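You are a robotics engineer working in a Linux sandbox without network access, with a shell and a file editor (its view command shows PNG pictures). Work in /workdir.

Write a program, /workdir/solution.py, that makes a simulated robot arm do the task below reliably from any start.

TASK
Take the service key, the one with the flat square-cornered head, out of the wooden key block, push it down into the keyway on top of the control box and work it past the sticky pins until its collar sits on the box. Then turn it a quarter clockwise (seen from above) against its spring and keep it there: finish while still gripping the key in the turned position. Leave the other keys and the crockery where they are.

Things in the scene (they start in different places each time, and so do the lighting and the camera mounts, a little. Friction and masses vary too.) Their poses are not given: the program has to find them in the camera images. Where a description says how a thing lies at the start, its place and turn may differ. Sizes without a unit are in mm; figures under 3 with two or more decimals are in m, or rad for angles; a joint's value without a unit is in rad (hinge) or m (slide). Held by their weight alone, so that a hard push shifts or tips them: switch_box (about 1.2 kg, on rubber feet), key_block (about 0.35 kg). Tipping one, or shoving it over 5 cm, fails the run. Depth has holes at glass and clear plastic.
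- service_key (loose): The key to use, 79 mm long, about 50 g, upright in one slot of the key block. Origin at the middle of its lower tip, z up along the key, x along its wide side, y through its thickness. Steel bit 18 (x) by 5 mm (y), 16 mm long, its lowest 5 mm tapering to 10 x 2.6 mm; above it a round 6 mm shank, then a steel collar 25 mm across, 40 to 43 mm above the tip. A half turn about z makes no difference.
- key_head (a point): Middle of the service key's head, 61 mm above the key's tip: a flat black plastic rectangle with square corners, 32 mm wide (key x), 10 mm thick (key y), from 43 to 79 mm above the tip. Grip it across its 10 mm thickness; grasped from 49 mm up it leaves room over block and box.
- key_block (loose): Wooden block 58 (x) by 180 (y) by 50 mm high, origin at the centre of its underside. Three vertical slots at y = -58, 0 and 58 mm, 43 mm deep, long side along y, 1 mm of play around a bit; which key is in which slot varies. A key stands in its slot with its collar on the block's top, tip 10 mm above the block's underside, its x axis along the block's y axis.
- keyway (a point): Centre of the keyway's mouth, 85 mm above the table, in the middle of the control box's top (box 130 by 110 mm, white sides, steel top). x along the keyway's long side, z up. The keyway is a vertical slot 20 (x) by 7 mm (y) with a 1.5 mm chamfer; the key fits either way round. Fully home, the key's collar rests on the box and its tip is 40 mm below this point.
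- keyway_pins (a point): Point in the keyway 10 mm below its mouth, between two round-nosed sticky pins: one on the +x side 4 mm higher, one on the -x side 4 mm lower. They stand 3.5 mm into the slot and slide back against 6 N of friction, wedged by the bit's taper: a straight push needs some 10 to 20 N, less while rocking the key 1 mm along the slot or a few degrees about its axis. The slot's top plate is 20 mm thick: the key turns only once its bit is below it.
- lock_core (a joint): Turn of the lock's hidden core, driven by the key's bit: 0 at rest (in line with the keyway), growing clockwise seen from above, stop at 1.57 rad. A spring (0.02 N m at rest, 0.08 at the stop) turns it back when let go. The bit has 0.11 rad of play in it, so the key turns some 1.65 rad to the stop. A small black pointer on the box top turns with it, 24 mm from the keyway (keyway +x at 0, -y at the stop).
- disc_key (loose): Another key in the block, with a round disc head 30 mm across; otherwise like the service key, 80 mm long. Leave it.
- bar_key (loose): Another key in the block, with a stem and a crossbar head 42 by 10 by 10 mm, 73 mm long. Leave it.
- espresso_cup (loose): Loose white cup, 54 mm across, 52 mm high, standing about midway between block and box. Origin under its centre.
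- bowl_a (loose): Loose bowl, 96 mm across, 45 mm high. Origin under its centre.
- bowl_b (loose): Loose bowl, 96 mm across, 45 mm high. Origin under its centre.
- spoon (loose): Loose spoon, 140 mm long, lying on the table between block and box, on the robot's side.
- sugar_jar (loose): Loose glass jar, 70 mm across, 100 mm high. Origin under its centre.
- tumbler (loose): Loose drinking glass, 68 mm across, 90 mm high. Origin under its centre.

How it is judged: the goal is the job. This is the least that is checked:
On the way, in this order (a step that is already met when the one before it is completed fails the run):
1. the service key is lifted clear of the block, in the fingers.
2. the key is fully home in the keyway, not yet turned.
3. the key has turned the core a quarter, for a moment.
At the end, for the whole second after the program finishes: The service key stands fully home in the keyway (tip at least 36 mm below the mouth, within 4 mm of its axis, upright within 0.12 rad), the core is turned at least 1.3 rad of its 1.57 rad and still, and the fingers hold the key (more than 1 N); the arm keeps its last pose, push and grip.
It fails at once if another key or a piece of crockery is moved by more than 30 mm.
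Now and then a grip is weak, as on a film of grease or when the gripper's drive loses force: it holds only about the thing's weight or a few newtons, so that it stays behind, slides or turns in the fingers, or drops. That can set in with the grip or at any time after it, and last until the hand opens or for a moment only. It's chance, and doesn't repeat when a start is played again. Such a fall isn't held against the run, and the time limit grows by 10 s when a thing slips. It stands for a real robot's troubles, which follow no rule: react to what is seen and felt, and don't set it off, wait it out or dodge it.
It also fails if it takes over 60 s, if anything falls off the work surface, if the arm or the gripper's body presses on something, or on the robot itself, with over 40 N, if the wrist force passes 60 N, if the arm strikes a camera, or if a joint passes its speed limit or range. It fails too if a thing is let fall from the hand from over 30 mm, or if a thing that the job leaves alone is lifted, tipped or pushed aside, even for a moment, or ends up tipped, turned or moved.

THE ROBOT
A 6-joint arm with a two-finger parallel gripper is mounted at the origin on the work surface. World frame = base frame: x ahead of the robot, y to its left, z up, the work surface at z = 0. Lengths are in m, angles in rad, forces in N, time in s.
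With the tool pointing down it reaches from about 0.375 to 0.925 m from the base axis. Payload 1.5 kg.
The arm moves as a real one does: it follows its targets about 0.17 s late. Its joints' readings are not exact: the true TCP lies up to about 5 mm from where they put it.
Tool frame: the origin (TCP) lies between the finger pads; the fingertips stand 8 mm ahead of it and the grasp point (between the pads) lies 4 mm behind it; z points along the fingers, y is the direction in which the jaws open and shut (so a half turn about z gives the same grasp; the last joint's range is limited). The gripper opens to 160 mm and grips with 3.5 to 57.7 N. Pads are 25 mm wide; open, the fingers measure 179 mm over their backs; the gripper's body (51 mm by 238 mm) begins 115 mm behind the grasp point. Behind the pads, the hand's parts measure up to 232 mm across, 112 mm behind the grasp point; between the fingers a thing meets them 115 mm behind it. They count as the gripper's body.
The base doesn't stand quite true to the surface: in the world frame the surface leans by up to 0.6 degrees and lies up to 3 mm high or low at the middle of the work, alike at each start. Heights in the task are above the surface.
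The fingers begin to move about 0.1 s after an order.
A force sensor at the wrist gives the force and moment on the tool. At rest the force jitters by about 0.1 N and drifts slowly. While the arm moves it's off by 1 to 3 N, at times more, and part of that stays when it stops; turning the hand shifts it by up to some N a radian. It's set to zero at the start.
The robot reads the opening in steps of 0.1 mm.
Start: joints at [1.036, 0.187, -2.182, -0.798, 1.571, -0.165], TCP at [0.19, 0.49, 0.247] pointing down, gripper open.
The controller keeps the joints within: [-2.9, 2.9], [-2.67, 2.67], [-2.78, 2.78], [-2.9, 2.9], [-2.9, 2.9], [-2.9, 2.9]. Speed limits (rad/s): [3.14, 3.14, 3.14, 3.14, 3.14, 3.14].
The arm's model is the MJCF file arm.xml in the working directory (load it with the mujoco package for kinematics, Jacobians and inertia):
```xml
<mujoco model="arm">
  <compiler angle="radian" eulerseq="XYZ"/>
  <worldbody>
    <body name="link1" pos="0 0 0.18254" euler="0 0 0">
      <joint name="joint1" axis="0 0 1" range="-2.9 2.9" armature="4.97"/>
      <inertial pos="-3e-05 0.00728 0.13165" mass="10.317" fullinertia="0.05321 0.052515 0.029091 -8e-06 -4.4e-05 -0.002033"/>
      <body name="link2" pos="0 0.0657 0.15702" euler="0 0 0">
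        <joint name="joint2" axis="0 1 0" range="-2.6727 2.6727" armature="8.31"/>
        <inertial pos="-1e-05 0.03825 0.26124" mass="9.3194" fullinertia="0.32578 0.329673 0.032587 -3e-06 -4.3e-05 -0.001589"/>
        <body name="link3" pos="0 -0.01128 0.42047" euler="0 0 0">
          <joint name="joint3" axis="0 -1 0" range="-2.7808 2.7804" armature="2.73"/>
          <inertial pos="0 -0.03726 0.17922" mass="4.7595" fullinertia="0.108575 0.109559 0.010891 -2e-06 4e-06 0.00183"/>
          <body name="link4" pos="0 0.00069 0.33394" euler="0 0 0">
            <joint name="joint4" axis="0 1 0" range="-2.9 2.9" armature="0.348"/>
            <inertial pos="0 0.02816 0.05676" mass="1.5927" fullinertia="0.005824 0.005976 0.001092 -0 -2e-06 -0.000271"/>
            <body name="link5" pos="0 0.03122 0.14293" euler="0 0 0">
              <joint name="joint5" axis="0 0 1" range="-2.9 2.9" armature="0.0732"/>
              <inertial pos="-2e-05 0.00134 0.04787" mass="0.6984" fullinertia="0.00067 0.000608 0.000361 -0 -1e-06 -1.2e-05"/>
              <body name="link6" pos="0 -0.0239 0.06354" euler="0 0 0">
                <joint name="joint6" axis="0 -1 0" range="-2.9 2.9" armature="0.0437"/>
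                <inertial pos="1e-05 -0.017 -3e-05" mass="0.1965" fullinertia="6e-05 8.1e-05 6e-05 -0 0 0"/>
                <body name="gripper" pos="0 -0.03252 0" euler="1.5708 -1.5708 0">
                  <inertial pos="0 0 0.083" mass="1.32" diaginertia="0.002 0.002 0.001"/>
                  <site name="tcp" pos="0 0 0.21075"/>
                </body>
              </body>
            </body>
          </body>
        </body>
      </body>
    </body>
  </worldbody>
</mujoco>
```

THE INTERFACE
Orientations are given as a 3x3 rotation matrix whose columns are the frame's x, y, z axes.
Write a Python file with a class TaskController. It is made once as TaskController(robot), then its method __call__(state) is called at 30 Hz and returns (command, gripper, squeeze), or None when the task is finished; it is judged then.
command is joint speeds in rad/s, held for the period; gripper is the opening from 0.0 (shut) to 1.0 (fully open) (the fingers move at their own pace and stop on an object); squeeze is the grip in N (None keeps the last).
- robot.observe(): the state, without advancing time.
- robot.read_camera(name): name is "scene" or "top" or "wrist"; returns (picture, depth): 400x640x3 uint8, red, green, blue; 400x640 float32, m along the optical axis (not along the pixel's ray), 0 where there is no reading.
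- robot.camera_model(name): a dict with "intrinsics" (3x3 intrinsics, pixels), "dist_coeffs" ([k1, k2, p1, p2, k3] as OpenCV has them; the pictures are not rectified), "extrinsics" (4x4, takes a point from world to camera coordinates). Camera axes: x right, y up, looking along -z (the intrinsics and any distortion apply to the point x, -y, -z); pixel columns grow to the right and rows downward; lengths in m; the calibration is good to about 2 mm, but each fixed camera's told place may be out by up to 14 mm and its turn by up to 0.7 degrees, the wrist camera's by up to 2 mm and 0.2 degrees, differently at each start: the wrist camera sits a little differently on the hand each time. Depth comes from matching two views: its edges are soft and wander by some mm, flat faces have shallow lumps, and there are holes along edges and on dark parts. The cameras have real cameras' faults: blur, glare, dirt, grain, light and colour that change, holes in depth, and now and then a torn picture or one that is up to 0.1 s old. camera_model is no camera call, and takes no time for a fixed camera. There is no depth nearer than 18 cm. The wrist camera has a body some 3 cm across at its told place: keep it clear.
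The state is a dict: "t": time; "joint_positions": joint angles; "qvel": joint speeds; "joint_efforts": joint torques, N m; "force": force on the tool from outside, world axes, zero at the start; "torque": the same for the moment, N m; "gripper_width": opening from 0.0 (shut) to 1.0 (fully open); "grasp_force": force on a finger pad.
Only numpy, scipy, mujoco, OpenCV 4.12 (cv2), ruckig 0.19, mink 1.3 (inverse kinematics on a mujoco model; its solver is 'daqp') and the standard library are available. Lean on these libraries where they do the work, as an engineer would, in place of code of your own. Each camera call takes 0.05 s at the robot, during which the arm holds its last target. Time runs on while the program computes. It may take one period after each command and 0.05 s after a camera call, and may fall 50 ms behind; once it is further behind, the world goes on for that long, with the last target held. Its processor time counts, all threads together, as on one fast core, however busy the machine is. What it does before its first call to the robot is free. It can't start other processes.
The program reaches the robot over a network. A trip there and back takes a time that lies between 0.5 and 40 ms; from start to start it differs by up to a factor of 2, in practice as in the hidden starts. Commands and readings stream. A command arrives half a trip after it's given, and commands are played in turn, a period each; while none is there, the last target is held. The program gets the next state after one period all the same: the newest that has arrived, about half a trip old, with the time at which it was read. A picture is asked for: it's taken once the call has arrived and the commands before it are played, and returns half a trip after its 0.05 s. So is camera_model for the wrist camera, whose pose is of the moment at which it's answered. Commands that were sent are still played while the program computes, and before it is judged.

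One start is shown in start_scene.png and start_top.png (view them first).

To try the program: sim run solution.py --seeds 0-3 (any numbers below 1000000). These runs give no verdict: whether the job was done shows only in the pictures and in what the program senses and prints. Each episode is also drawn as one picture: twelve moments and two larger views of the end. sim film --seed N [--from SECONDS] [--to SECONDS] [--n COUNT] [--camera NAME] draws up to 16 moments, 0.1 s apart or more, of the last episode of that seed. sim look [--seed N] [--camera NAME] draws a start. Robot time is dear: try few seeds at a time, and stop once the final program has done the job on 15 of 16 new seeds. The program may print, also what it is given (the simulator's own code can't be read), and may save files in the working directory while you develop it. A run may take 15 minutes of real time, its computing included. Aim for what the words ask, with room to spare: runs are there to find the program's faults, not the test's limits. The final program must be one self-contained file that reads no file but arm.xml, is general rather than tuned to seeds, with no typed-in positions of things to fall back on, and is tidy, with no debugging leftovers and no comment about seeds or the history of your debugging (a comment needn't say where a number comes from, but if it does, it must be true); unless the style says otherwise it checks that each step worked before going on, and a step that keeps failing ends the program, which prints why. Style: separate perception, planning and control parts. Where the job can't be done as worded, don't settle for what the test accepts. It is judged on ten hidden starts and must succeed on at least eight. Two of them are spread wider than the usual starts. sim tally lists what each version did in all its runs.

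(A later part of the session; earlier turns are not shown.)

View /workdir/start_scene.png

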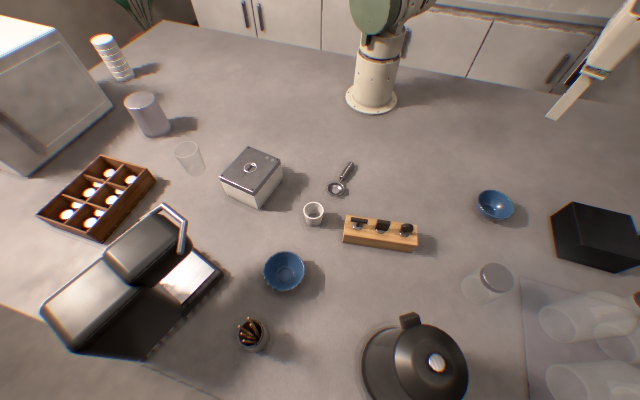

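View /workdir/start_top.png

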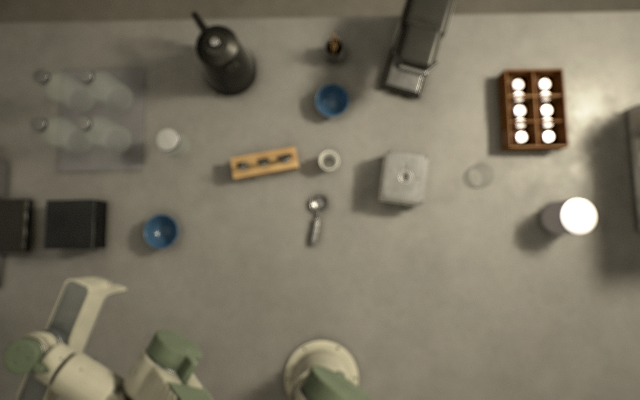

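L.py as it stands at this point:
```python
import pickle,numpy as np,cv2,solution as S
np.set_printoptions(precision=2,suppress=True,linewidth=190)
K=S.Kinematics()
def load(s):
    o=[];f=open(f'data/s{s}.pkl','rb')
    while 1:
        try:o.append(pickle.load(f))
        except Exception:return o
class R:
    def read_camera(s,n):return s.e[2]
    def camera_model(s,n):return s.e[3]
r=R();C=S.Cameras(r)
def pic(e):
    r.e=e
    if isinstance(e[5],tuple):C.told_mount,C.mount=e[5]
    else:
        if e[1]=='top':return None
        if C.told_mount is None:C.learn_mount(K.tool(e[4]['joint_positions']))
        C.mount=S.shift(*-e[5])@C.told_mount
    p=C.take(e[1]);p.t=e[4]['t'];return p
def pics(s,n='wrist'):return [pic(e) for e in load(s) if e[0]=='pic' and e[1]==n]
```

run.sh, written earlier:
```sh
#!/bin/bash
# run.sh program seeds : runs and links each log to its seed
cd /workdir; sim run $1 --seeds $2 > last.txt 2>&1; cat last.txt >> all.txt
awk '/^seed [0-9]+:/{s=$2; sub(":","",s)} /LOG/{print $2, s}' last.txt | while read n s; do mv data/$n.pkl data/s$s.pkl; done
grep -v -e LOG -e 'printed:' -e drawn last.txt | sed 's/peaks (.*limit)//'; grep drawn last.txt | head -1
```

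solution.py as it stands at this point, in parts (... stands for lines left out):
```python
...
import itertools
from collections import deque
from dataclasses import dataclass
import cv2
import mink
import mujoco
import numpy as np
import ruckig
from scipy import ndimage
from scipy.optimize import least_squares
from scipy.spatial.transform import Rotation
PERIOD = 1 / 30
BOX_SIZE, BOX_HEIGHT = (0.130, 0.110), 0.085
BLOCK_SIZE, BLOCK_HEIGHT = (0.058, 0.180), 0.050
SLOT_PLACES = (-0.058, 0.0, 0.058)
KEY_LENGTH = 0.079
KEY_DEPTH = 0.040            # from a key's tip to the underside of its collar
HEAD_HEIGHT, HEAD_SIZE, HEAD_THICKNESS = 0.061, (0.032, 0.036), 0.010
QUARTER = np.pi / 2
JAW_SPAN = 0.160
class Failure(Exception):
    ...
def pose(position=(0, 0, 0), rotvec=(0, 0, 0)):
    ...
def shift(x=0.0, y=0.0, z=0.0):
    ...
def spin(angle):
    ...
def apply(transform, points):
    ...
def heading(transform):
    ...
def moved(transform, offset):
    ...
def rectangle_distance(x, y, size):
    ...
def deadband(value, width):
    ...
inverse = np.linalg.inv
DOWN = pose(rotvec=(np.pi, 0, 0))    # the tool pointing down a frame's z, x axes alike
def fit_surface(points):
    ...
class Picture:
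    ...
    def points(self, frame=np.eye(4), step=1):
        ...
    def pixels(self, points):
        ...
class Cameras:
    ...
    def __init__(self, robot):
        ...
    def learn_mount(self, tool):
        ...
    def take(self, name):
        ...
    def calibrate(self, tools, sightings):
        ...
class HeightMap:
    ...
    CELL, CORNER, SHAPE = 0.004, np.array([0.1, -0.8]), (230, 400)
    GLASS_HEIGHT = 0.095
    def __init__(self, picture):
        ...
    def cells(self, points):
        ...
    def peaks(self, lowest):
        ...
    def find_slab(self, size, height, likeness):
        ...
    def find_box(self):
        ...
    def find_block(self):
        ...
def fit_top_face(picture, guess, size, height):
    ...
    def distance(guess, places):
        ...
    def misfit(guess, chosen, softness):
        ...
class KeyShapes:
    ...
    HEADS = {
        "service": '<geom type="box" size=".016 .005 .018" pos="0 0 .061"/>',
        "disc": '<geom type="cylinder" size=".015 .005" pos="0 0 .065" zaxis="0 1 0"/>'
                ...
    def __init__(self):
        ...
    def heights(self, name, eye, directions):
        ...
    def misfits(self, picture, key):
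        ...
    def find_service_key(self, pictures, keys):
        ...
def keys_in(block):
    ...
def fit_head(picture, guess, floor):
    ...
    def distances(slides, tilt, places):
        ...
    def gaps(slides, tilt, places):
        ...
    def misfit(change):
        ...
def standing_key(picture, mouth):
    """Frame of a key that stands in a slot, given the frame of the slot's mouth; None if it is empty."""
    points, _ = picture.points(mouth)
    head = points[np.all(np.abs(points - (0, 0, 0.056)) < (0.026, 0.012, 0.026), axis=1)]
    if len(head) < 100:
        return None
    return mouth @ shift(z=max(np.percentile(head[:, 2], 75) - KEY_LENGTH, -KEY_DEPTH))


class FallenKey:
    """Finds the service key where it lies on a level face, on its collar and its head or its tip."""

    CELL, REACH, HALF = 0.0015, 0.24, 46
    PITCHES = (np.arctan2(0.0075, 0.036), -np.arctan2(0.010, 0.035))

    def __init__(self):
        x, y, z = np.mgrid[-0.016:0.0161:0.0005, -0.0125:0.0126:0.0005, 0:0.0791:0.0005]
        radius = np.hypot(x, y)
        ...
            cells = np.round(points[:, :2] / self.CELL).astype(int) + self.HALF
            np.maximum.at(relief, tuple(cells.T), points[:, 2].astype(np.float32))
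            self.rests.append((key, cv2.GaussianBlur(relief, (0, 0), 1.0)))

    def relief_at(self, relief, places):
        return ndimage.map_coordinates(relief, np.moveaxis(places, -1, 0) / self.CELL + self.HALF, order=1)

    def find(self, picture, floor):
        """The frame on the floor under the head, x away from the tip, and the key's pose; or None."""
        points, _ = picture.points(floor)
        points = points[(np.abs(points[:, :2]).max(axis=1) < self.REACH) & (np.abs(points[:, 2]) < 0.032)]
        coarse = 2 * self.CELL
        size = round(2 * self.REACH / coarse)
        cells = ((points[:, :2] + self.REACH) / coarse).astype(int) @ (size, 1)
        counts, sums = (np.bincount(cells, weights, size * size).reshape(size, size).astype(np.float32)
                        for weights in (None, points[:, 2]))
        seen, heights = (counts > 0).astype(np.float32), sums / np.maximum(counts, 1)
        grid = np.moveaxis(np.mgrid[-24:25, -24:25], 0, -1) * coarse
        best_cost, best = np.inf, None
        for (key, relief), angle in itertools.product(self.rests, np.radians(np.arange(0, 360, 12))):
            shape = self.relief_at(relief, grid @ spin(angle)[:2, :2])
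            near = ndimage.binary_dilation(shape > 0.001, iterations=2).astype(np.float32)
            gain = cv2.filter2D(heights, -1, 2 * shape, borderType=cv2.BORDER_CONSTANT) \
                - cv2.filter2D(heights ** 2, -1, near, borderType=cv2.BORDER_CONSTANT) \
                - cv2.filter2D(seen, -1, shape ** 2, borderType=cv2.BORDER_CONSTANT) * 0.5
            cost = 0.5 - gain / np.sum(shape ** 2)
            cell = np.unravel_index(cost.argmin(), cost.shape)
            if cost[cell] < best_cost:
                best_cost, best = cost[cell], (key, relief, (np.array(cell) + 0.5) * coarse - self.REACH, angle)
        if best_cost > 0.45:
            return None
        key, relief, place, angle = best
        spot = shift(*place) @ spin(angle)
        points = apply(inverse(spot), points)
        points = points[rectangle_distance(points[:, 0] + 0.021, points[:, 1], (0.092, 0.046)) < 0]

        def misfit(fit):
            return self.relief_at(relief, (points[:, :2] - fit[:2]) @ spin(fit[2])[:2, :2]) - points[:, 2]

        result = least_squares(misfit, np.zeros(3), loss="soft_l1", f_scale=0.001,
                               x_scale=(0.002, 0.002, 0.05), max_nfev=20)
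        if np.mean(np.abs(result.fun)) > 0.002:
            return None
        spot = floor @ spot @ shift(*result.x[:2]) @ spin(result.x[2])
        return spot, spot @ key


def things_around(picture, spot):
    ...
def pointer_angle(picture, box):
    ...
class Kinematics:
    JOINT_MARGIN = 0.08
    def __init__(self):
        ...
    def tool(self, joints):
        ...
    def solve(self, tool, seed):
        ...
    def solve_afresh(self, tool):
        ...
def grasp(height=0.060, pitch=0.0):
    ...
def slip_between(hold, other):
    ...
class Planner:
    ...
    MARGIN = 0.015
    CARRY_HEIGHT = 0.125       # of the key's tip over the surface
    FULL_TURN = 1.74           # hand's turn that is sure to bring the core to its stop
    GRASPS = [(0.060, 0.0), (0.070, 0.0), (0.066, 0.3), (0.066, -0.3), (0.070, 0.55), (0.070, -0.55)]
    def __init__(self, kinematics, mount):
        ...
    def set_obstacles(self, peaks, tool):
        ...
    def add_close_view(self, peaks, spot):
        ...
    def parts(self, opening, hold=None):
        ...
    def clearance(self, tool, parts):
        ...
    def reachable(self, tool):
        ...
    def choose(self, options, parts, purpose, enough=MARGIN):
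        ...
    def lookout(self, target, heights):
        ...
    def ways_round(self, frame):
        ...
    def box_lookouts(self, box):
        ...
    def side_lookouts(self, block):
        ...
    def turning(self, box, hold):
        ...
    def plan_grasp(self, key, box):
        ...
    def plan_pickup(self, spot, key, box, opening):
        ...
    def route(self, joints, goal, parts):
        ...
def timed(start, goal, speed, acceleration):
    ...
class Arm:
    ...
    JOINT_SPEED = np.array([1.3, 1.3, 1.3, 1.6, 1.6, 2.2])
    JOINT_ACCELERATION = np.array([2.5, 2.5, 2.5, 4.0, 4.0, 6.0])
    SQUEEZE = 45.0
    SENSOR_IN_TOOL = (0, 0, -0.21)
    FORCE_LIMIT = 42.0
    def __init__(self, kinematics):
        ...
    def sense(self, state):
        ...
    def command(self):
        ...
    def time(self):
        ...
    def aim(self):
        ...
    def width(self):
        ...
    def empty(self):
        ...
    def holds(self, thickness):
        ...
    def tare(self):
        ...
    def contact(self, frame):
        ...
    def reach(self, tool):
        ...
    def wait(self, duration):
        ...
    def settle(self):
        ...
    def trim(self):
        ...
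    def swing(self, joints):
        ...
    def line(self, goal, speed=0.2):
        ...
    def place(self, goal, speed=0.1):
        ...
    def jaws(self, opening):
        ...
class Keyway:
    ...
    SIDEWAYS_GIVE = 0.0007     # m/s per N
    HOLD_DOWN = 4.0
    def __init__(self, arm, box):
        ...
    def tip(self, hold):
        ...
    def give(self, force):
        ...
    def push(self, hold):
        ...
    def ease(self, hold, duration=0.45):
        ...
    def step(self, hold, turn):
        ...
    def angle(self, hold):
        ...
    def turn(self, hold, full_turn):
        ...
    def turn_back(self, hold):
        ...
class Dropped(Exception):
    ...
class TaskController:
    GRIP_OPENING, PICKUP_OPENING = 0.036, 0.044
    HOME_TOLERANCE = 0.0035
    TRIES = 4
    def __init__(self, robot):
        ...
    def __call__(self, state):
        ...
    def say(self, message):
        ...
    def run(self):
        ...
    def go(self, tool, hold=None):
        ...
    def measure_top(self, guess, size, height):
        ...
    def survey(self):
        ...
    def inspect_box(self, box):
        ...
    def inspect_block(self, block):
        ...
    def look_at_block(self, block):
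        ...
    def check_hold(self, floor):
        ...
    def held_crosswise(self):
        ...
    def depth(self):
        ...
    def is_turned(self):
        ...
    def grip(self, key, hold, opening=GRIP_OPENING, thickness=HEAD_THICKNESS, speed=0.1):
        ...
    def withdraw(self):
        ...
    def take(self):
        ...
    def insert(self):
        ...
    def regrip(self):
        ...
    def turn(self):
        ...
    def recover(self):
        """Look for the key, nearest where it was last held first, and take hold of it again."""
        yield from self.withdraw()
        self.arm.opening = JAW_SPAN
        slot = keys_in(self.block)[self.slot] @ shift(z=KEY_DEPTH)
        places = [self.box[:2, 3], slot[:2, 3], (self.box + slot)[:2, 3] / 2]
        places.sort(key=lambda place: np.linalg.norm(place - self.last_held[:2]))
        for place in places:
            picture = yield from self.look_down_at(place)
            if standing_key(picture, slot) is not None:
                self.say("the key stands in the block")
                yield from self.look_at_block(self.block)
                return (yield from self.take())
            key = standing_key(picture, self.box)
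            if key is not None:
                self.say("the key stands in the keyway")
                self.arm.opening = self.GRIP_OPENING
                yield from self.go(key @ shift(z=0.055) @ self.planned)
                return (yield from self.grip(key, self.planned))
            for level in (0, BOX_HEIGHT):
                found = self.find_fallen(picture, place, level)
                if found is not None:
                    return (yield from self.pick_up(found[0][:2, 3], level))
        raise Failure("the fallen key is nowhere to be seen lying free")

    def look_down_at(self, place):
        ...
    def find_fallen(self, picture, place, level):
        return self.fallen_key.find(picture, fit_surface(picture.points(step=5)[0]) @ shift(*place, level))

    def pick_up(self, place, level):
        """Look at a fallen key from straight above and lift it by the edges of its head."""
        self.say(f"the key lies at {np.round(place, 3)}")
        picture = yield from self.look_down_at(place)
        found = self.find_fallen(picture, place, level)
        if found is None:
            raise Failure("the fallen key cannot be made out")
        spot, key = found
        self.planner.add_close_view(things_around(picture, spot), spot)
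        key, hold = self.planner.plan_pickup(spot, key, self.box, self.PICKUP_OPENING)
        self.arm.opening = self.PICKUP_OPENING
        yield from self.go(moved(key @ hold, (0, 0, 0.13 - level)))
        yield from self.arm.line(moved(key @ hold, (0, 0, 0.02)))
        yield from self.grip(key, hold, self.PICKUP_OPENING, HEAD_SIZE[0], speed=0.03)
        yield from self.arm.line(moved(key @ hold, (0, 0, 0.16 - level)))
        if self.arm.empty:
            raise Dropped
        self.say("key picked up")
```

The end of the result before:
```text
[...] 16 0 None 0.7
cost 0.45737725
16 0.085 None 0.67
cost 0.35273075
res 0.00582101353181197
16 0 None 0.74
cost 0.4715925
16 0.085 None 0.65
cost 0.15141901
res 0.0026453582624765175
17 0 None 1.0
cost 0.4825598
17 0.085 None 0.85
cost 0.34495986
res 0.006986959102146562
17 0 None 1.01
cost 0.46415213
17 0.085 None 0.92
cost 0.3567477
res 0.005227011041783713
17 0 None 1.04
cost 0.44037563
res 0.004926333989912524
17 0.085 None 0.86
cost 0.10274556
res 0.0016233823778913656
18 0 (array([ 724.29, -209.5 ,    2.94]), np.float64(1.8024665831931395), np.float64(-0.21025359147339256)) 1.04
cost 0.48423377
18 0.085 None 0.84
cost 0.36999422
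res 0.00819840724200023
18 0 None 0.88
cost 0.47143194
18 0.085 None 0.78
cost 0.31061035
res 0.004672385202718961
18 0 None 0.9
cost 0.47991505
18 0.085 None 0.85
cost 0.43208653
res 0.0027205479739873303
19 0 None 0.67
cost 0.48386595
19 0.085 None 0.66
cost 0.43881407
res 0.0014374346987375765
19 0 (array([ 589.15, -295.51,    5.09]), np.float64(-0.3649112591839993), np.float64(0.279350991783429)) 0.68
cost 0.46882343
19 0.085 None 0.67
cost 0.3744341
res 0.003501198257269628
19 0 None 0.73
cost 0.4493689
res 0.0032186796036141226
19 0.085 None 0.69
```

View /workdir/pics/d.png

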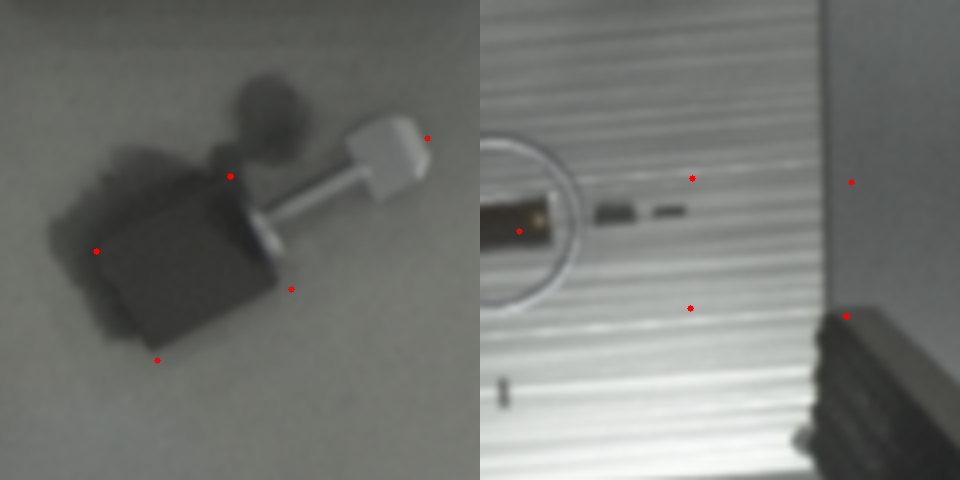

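```bash
cd /workdir; python - <<'E'
s=open('solution.py').read()
def rep(a,b):
    global s
    assert a in s,a
    s=s.replace(a,b)
rep("best_cost > 0.45","best_cost > 0.25");rep("np.abs(result.fun)) > 0.002:","np.abs(result.fun)) > 0.004:")
rep("CELL, REACH, HALF = 0.0015, 0.24, 46","CELL, HALF = 0.0015, 46");rep("self.REACH","reach");rep("def find(self, picture, floor):","def find(self, picture, floor, reach):")
rep('''            for level in (0, BOX_HEIGHT):
                found = self.find_fallen(picture, place, level)
''','''            for middle, level, reach in ((place, 0, 0.24), (self.box[:2, 3], BOX_HEIGHT, 0.09)):
                found = self.find_fallen(picture, middle, level, reach)
''')
rep('''level):
        return self.fallen_key.find(picture, fit_surface(picture.points(step=5)[0]) @ shift(*place, level))''','''level, reach):
        floor = fit_surface(picture.points(step=5)[0]) @ shift(*place, level)
        return self.fallen_key.find(picture, floor, reach)''')
rep("self.find_fallen(picture, place, level)\n","self.find_fallen(picture, place, level, 0.09)\n")
open('solution.py','w').write(s)
E
echo '[["key taken",0.6,0.25,13],["key taken",0.7,0.25,13]]' > fault.json; ./run.sh fault.py 20-23
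```

```text
seed 20: ran (21.56 s, 1.39 s of it while the program computed)
  : {'wrist_N': 2.74, 'joint_speed': 0.69}
      4.6 s  control box at [ 0.561 -0.319], heading 0.01
       FAULT ['key taken', 0.7, 0.25, 13]
      9.5 s  service key in slot 1, fitting 4.0 times as well as elsewhere
      9.5 s  key block at [0.417 0.123], heading 0.29
       plan h 0.056 pitch 0.00 room 0.097 0.074
     14.6 s  key taken
     16.1 s  the key has left the fingers
     18.6 s  the key lies at [ 0.568 -0.219]
     19.9 s  giving up: the hand has no room to pick up the fallen key
seed 21: ran (27.77 s, 1.06 s of it while the program computed)
  : {'wrist_N': 2.3, 'joint_speed': 0.7}
      3.6 s  control box at [0.542 0.296], heading -0.29
       FAULT ['key taken', 0.6, 0.25, 13]
     10.0 s  service key in slot 3, fitting 3.6 times as well as elsewhere
     10.0 s  key block at [ 0.619 -0.253], heading -0.23
       plan h 0.056 pitch 0.00 room 0.026 0.100
     14.4 s  key taken
     16.4 s  the key has left the fingers
     19.0 s  the key lies at [0.614 0.138]
     26.5 s  key picked up
     26.5 s  giving up: no clear route
seed 22: ran (24.45 s, 1.92 s of it while the program computed)
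  : {'wrist_N': 2.71, 'joint_speed': 0.68}
      4.4 s  control box at [ 0.659 -0.17 ], heading 0.11
       FAULT ['key taken', 0.6, 0.25, 13]
     10.5 s  service key in slot 3, fitting 4.2 times as well as elsewhere
     10.5 s  key block at [0.642 0.165], heading 0.20
       plan h 0.062 pitch 0.30 room 0.053 0.024
     15.7 s  key taken
     17.2 s  the key has left the fingers
     22.6 s  giving up: the fallen key is nowhere to be seen lying free
seed 23: ran (21.2 s, 1.64 s of it while the program computed)
  : {'wrist_N': 2.38, 'joint_speed': 0.7}
      4.0 s  control box at [0.645 0.117], heading -0.28
       FAULT ['key taken', 0.7, 0.25, 13]
      7.9 s  service key in slot 2, fitting 4.2 times as well as elsewhere
      7.9 s  key block at [ 0.548 -0.041], heading -0.17
       plan h 0.056 pitch 0.00 room 0.094 0.046
     12.3 s  key taken
     14.2 s  the key has left the fingers
     18.0 s  the key lies at [0.703 0.015]
     19.7 s  giving up: the hand has no room to pick up the fallen key
4 run
seed 20 drawn, picture: /workdir/pics/film_35_20.png
```

```bash
cd /workdir; cat > a14.py <<'E'
from L import *
import sys
rows=[]
for s in sys.argv[1:]:
    P=pics(s);rows.append(np.hstack([p.colour[...,::-1] for p in P[-3:]]))
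cv2.imwrite('pics/d.png',np.vstack(rows))
E
python a14.py 20 21 22 23
```

View /workdir/pics/d.png

View /workdir/pics/film_35_21.png

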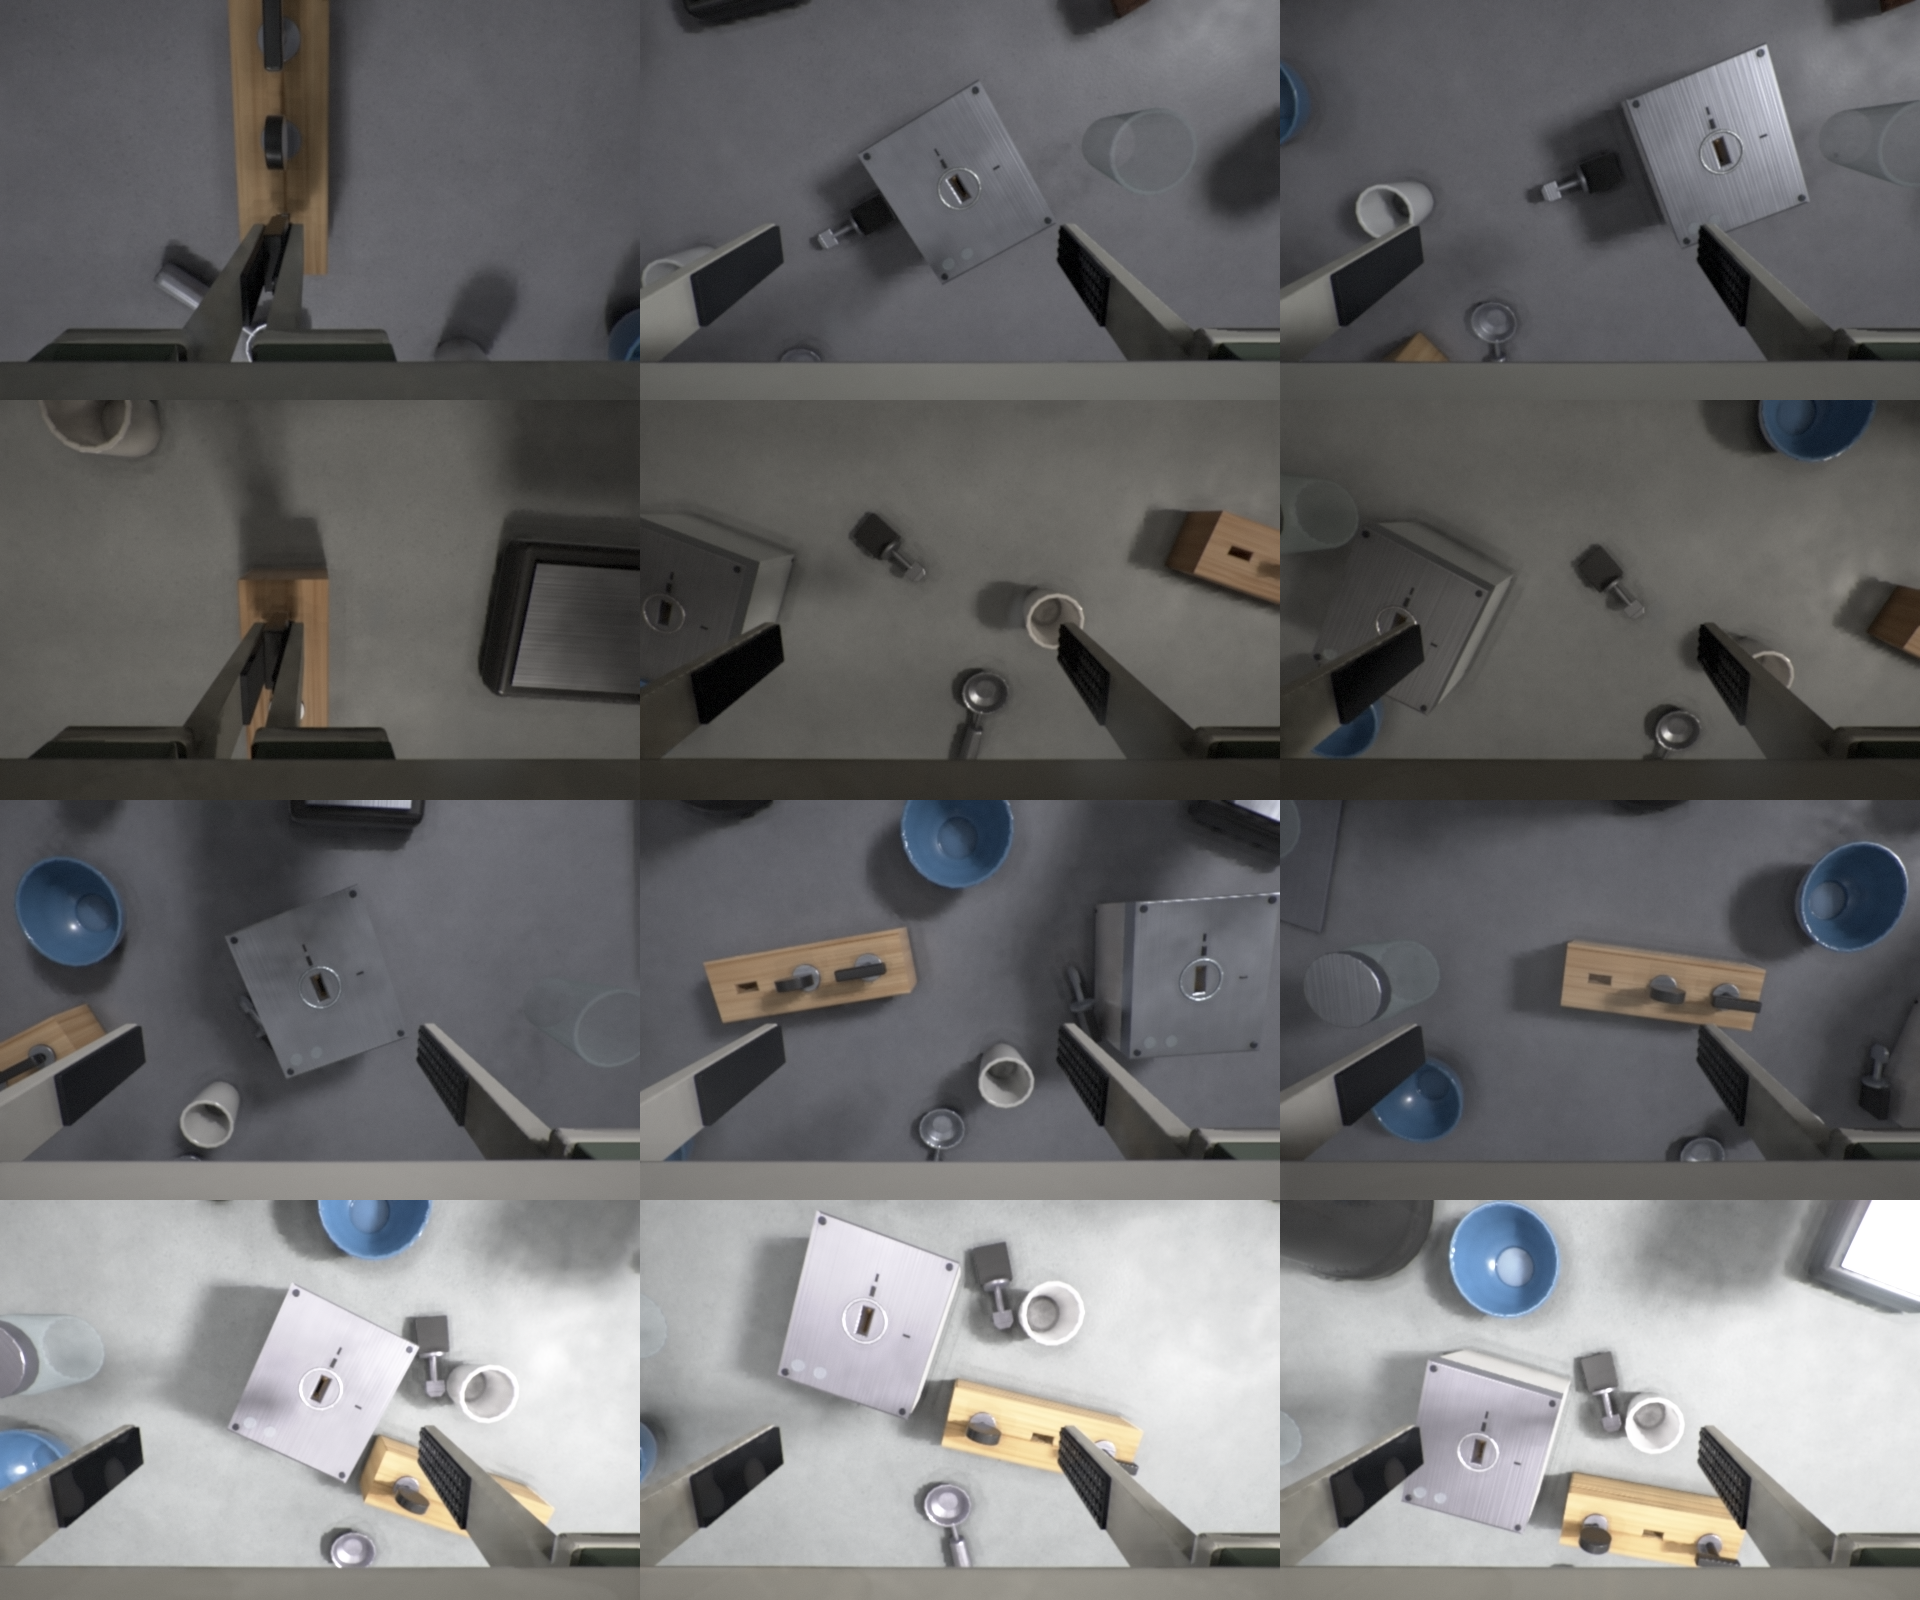

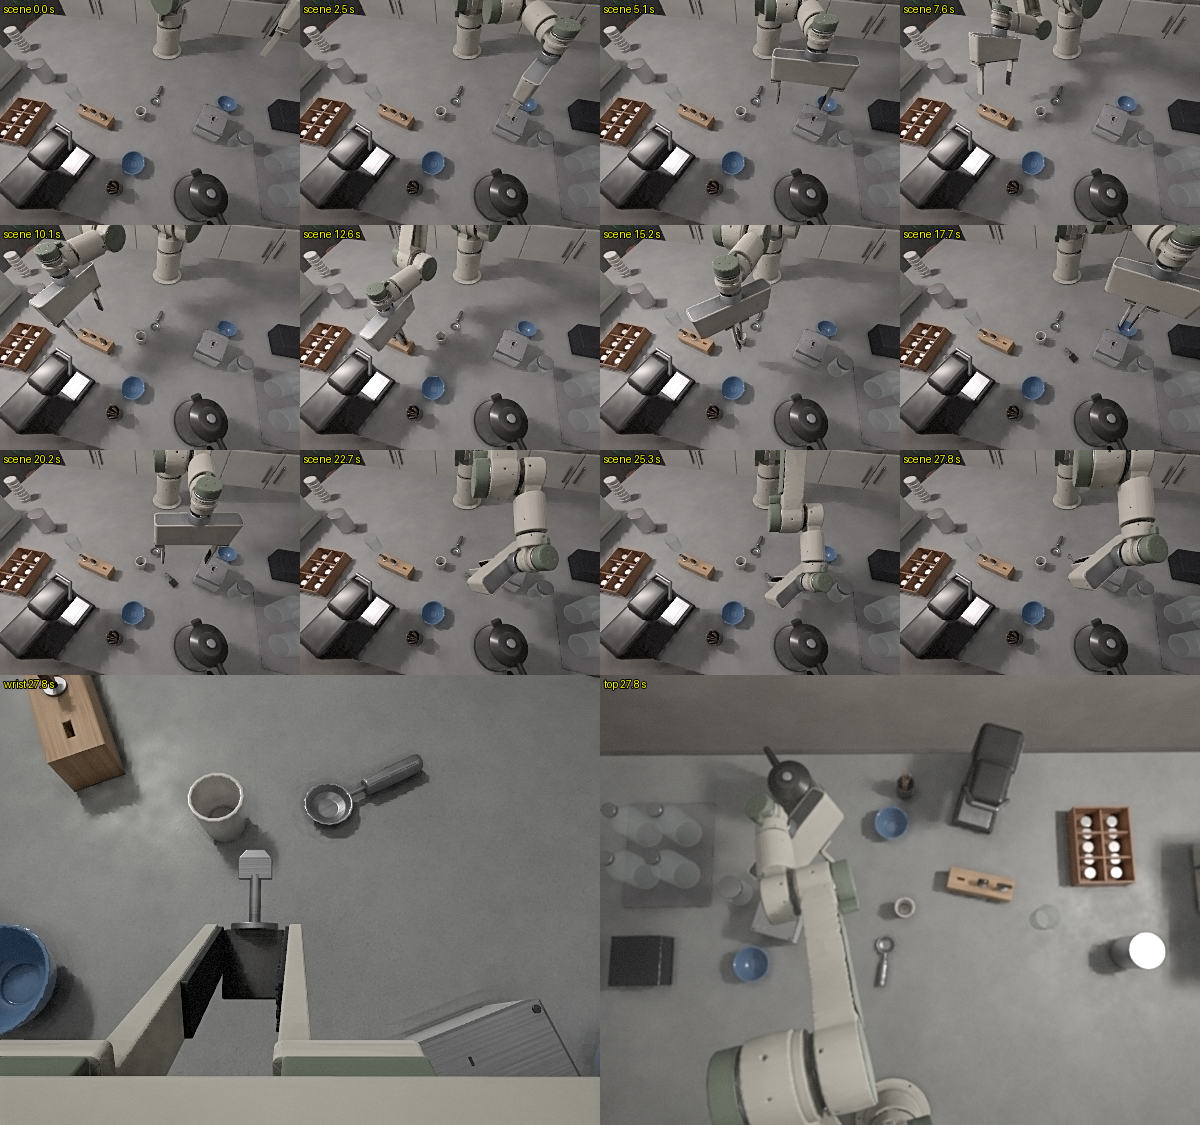

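```bash
cd /workdir; cat > a15.py <<'E'
from L import *
import sys
for s in sys.argv[1:]:
    E=load(s);V={}
    for e in E:
        if e[0]=='say':V.update(e[3])
    st=[e for e in E if e[0]=='st'];P=pics(s);pl=S.Planner(K,C.mount);pl.set_obstacles(S.HeightMap(pics(s,'top')[0]).peaks(.06),K.tool(st[0][2]))
    B=V['box']
    if s=='21':
        q=st[-1][2];goal=B@S.shift(z=.04)@V['hold'];e=K.solve_afresh(goal);print(q,e,V['hold']);parts=pl.parts(.032,V['hold'])
        for x in np.linspace(q,e,12):t=K.tool(x);print(t[:3,3],t[:3,2],round(pl.clearance(t,parts),3))
    p=P[-1];F=S.FallenKey();f=F.find(p,S.fit_surface(p.points(step=5)[0])@S.shift(*p.tool[:2,3]),.15);spot,key=f;pl.add_close_view(S.things_around(p,spot),spot)
    for lean in(.85,.7,.55,.4,.25,.1):
      for flip in(0,np.pi):
        tool=spot@S.pose((.002,0,.002),(0,lean,0))@S.spin(np.pi)@S.DOWN@S.shift(.0125,0,-.008)@S.spin(flip)
        print(s,lean,flip>0,np.array([pl.clearance(tool,[x]) for x in pl.parts(.044)])*1000,pl.reachable(tool),[pl.reachable(B@S.inverse(key@S.spin(t))@tool) for t in(0,np.pi)])
E
python a15.py 21 20 23
```

```text
[ 0.23  0.67 -1.46 -0.13  1.22  2.51] [-0.08  1.22 -2.25 -2.43  2.74  2.13] [[-0.   -1.   -0.    0.  ]
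 [-0.34 -0.    0.94 -0.01]
 [-0.94  0.   -0.34  0.06]
 [ 0.    0.    0.    1.  ]]
[0.61 0.13 0.18] [-0.31 -0.42 -0.85] 0.088
[0.62 0.16 0.13] [-0.28 -0.27 -0.92] 0.048
[0.64 0.18 0.09] [-0.24 -0.12 -0.96] 0.033
[0.64 0.2  0.06] [-0.18  0.04 -0.98] 0.025
[0.65 0.22 0.04] [-0.11  0.19 -0.98] 0.021
[0.65 0.23 0.03] [-0.03  0.33 -0.94] 0.015
[0.65 0.25 0.04] [ 0.05  0.46 -0.89] 0.006
[0.64 0.26 0.05] [ 0.13  0.58 -0.8 ] -0.001
[0.63 0.27 0.07] [ 0.19  0.68 -0.7 ] -0.009
[0.61 0.28 0.1 ] [ 0.23  0.77 -0.59] -0.012
[0.58 0.29 0.14] [ 0.26  0.84 -0.47] -0.007
[0.54 0.29 0.18] [ 0.27  0.9  -0.34] 0.025
21 0.85 False [-10.67  21.9   58.25  69.74  82.98  39.12  28.72] True [True, True]
21 0.85 True [-10.67  21.9   23.69  39.12  28.72  69.74  82.98] True [True, True]
21 0.7 False [-2.28 31.3  64.51 67.89 75.55 39.12 28.72] True [True, True]
21 0.7 True [-2.28 31.3  27.73 39.12 28.72 67.89 75.55] True [True, True]
21 0.55 False [ 5.75 49.99 74.22 71.78 76.03 39.12 29.28] True [True, True]
21 0.55 True [ 5.75 49.99 41.46 39.12 29.28 71.78 76.03] True [False, True]
21 0.4 False [14.89 63.32 82.29 78.94 78.94 40.75 29.47] True [False, False]
21 0.4 True [14.89 63.32 56.67 40.75 29.47 78.94 78.94] True [False, False]
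21 0.25 False [19.27 94.72 88.85 82.81 83.74 44.85 31.7 ] True [False, False]
21 0.25 True [19.27 94.72 65.45 44.85 31.7  82.81 83.74] True [False, False]
21 0.1 False [ 26.26 100.    89.37  83.21  84.49  47.95  40.94] True [False, False]
21 0.1 True [ 26.26 100.    88.1   47.95  40.94  83.21  84.49] True [False, False]
20 0.85 False [-9.9  44.42 59.43 18.08 -9.49 13.87 -9.78] True [True, True]
20 0.85 True [-9.9  44.42  7.17 13.87 -9.78 18.08 -9.49] True [True, True]
20 0.7 False [-2.76 52.89 66.79 20.55 -8.59 17.51 -9.68] True [True, True]
20 0.7 True [-2.76 52.89 15.64 17.51 -9.68 20.55 -8.59] True [True, True]
20 0.55 False [ 4.38 64.81 75.03 25.98  0.37 23.31 -3.17] True [True, True]
20 0.55 True [ 4.38 64.81 27.55 23.31 -3.17 25.98  0.37] True [True, False]
20 0.4 False [13.39 79.73 82.52 30.85 10.95 28.61  7.79] True [True, False]
20 0.4 True [13.39 79.73 42.47 28.61  7.79 30.85 10.95] True [True, False]
20 0.25 False [25.91 97.26 88.36 35.4  22.58 33.12 19.76] True [False, False]
20 0.25 True [25.91 97.26 60.   33.12 19.76 35.4  22.58] True [True, False]
20 0.1 False [ 33.82 100.    99.62  38.89  33.78  36.22  31.57] True [False, False]
20 0.1 True [ 33.82 100.    75.52  36.22  31.57  38.89  33.78] True [False, False]
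23 0.85 False [ 5.17 51.1  76.71  9.39 23.05  1.38  0.6 ] False [True, True]
23 0.85 True [ 5.17 51.1  37.85  1.38  0.6   9.39 23.05] False [True, True]
23 0.7 False [15.16 54.98 85.04  7.13 19.7   1.38 -1.52] False [True, True]
23 0.7 True [15.16 54.98 46.28  1.38 -1.52  7.13 19.7 ] True [True, True]
23 0.55 False [26.91 60.   83.65  7.23 16.26  1.38 -4.29] False [True, True]
23 0.55 True [26.91 60.   59.99  1.38 -4.29  7.23 16.26] True [True, True]
23 0.4 False [24.73 70.18 84.44  6.52 13.16  1.38 -5.97] False [True, False]
23 0.4 True [24.73 70.18 78.44  1.38 -5.97  6.52 13.16] True [False, False]
23 0.25 False [20.14 82.95 88.28  5.72  9.94  1.39 -8.86] False [False, False]
23 0.25 True [20.14 82.95 82.02  1.39 -8.86  5.72  9.94] True [False, False]
23 0.1 False [ 18.92 100.    90.33   4.01   6.49   1.4   -8.86] True [False, False]
23 0.1 True [ 18.92 100.    90.34   1.4   -8.86   4.01   6.49] True [False, False]
```

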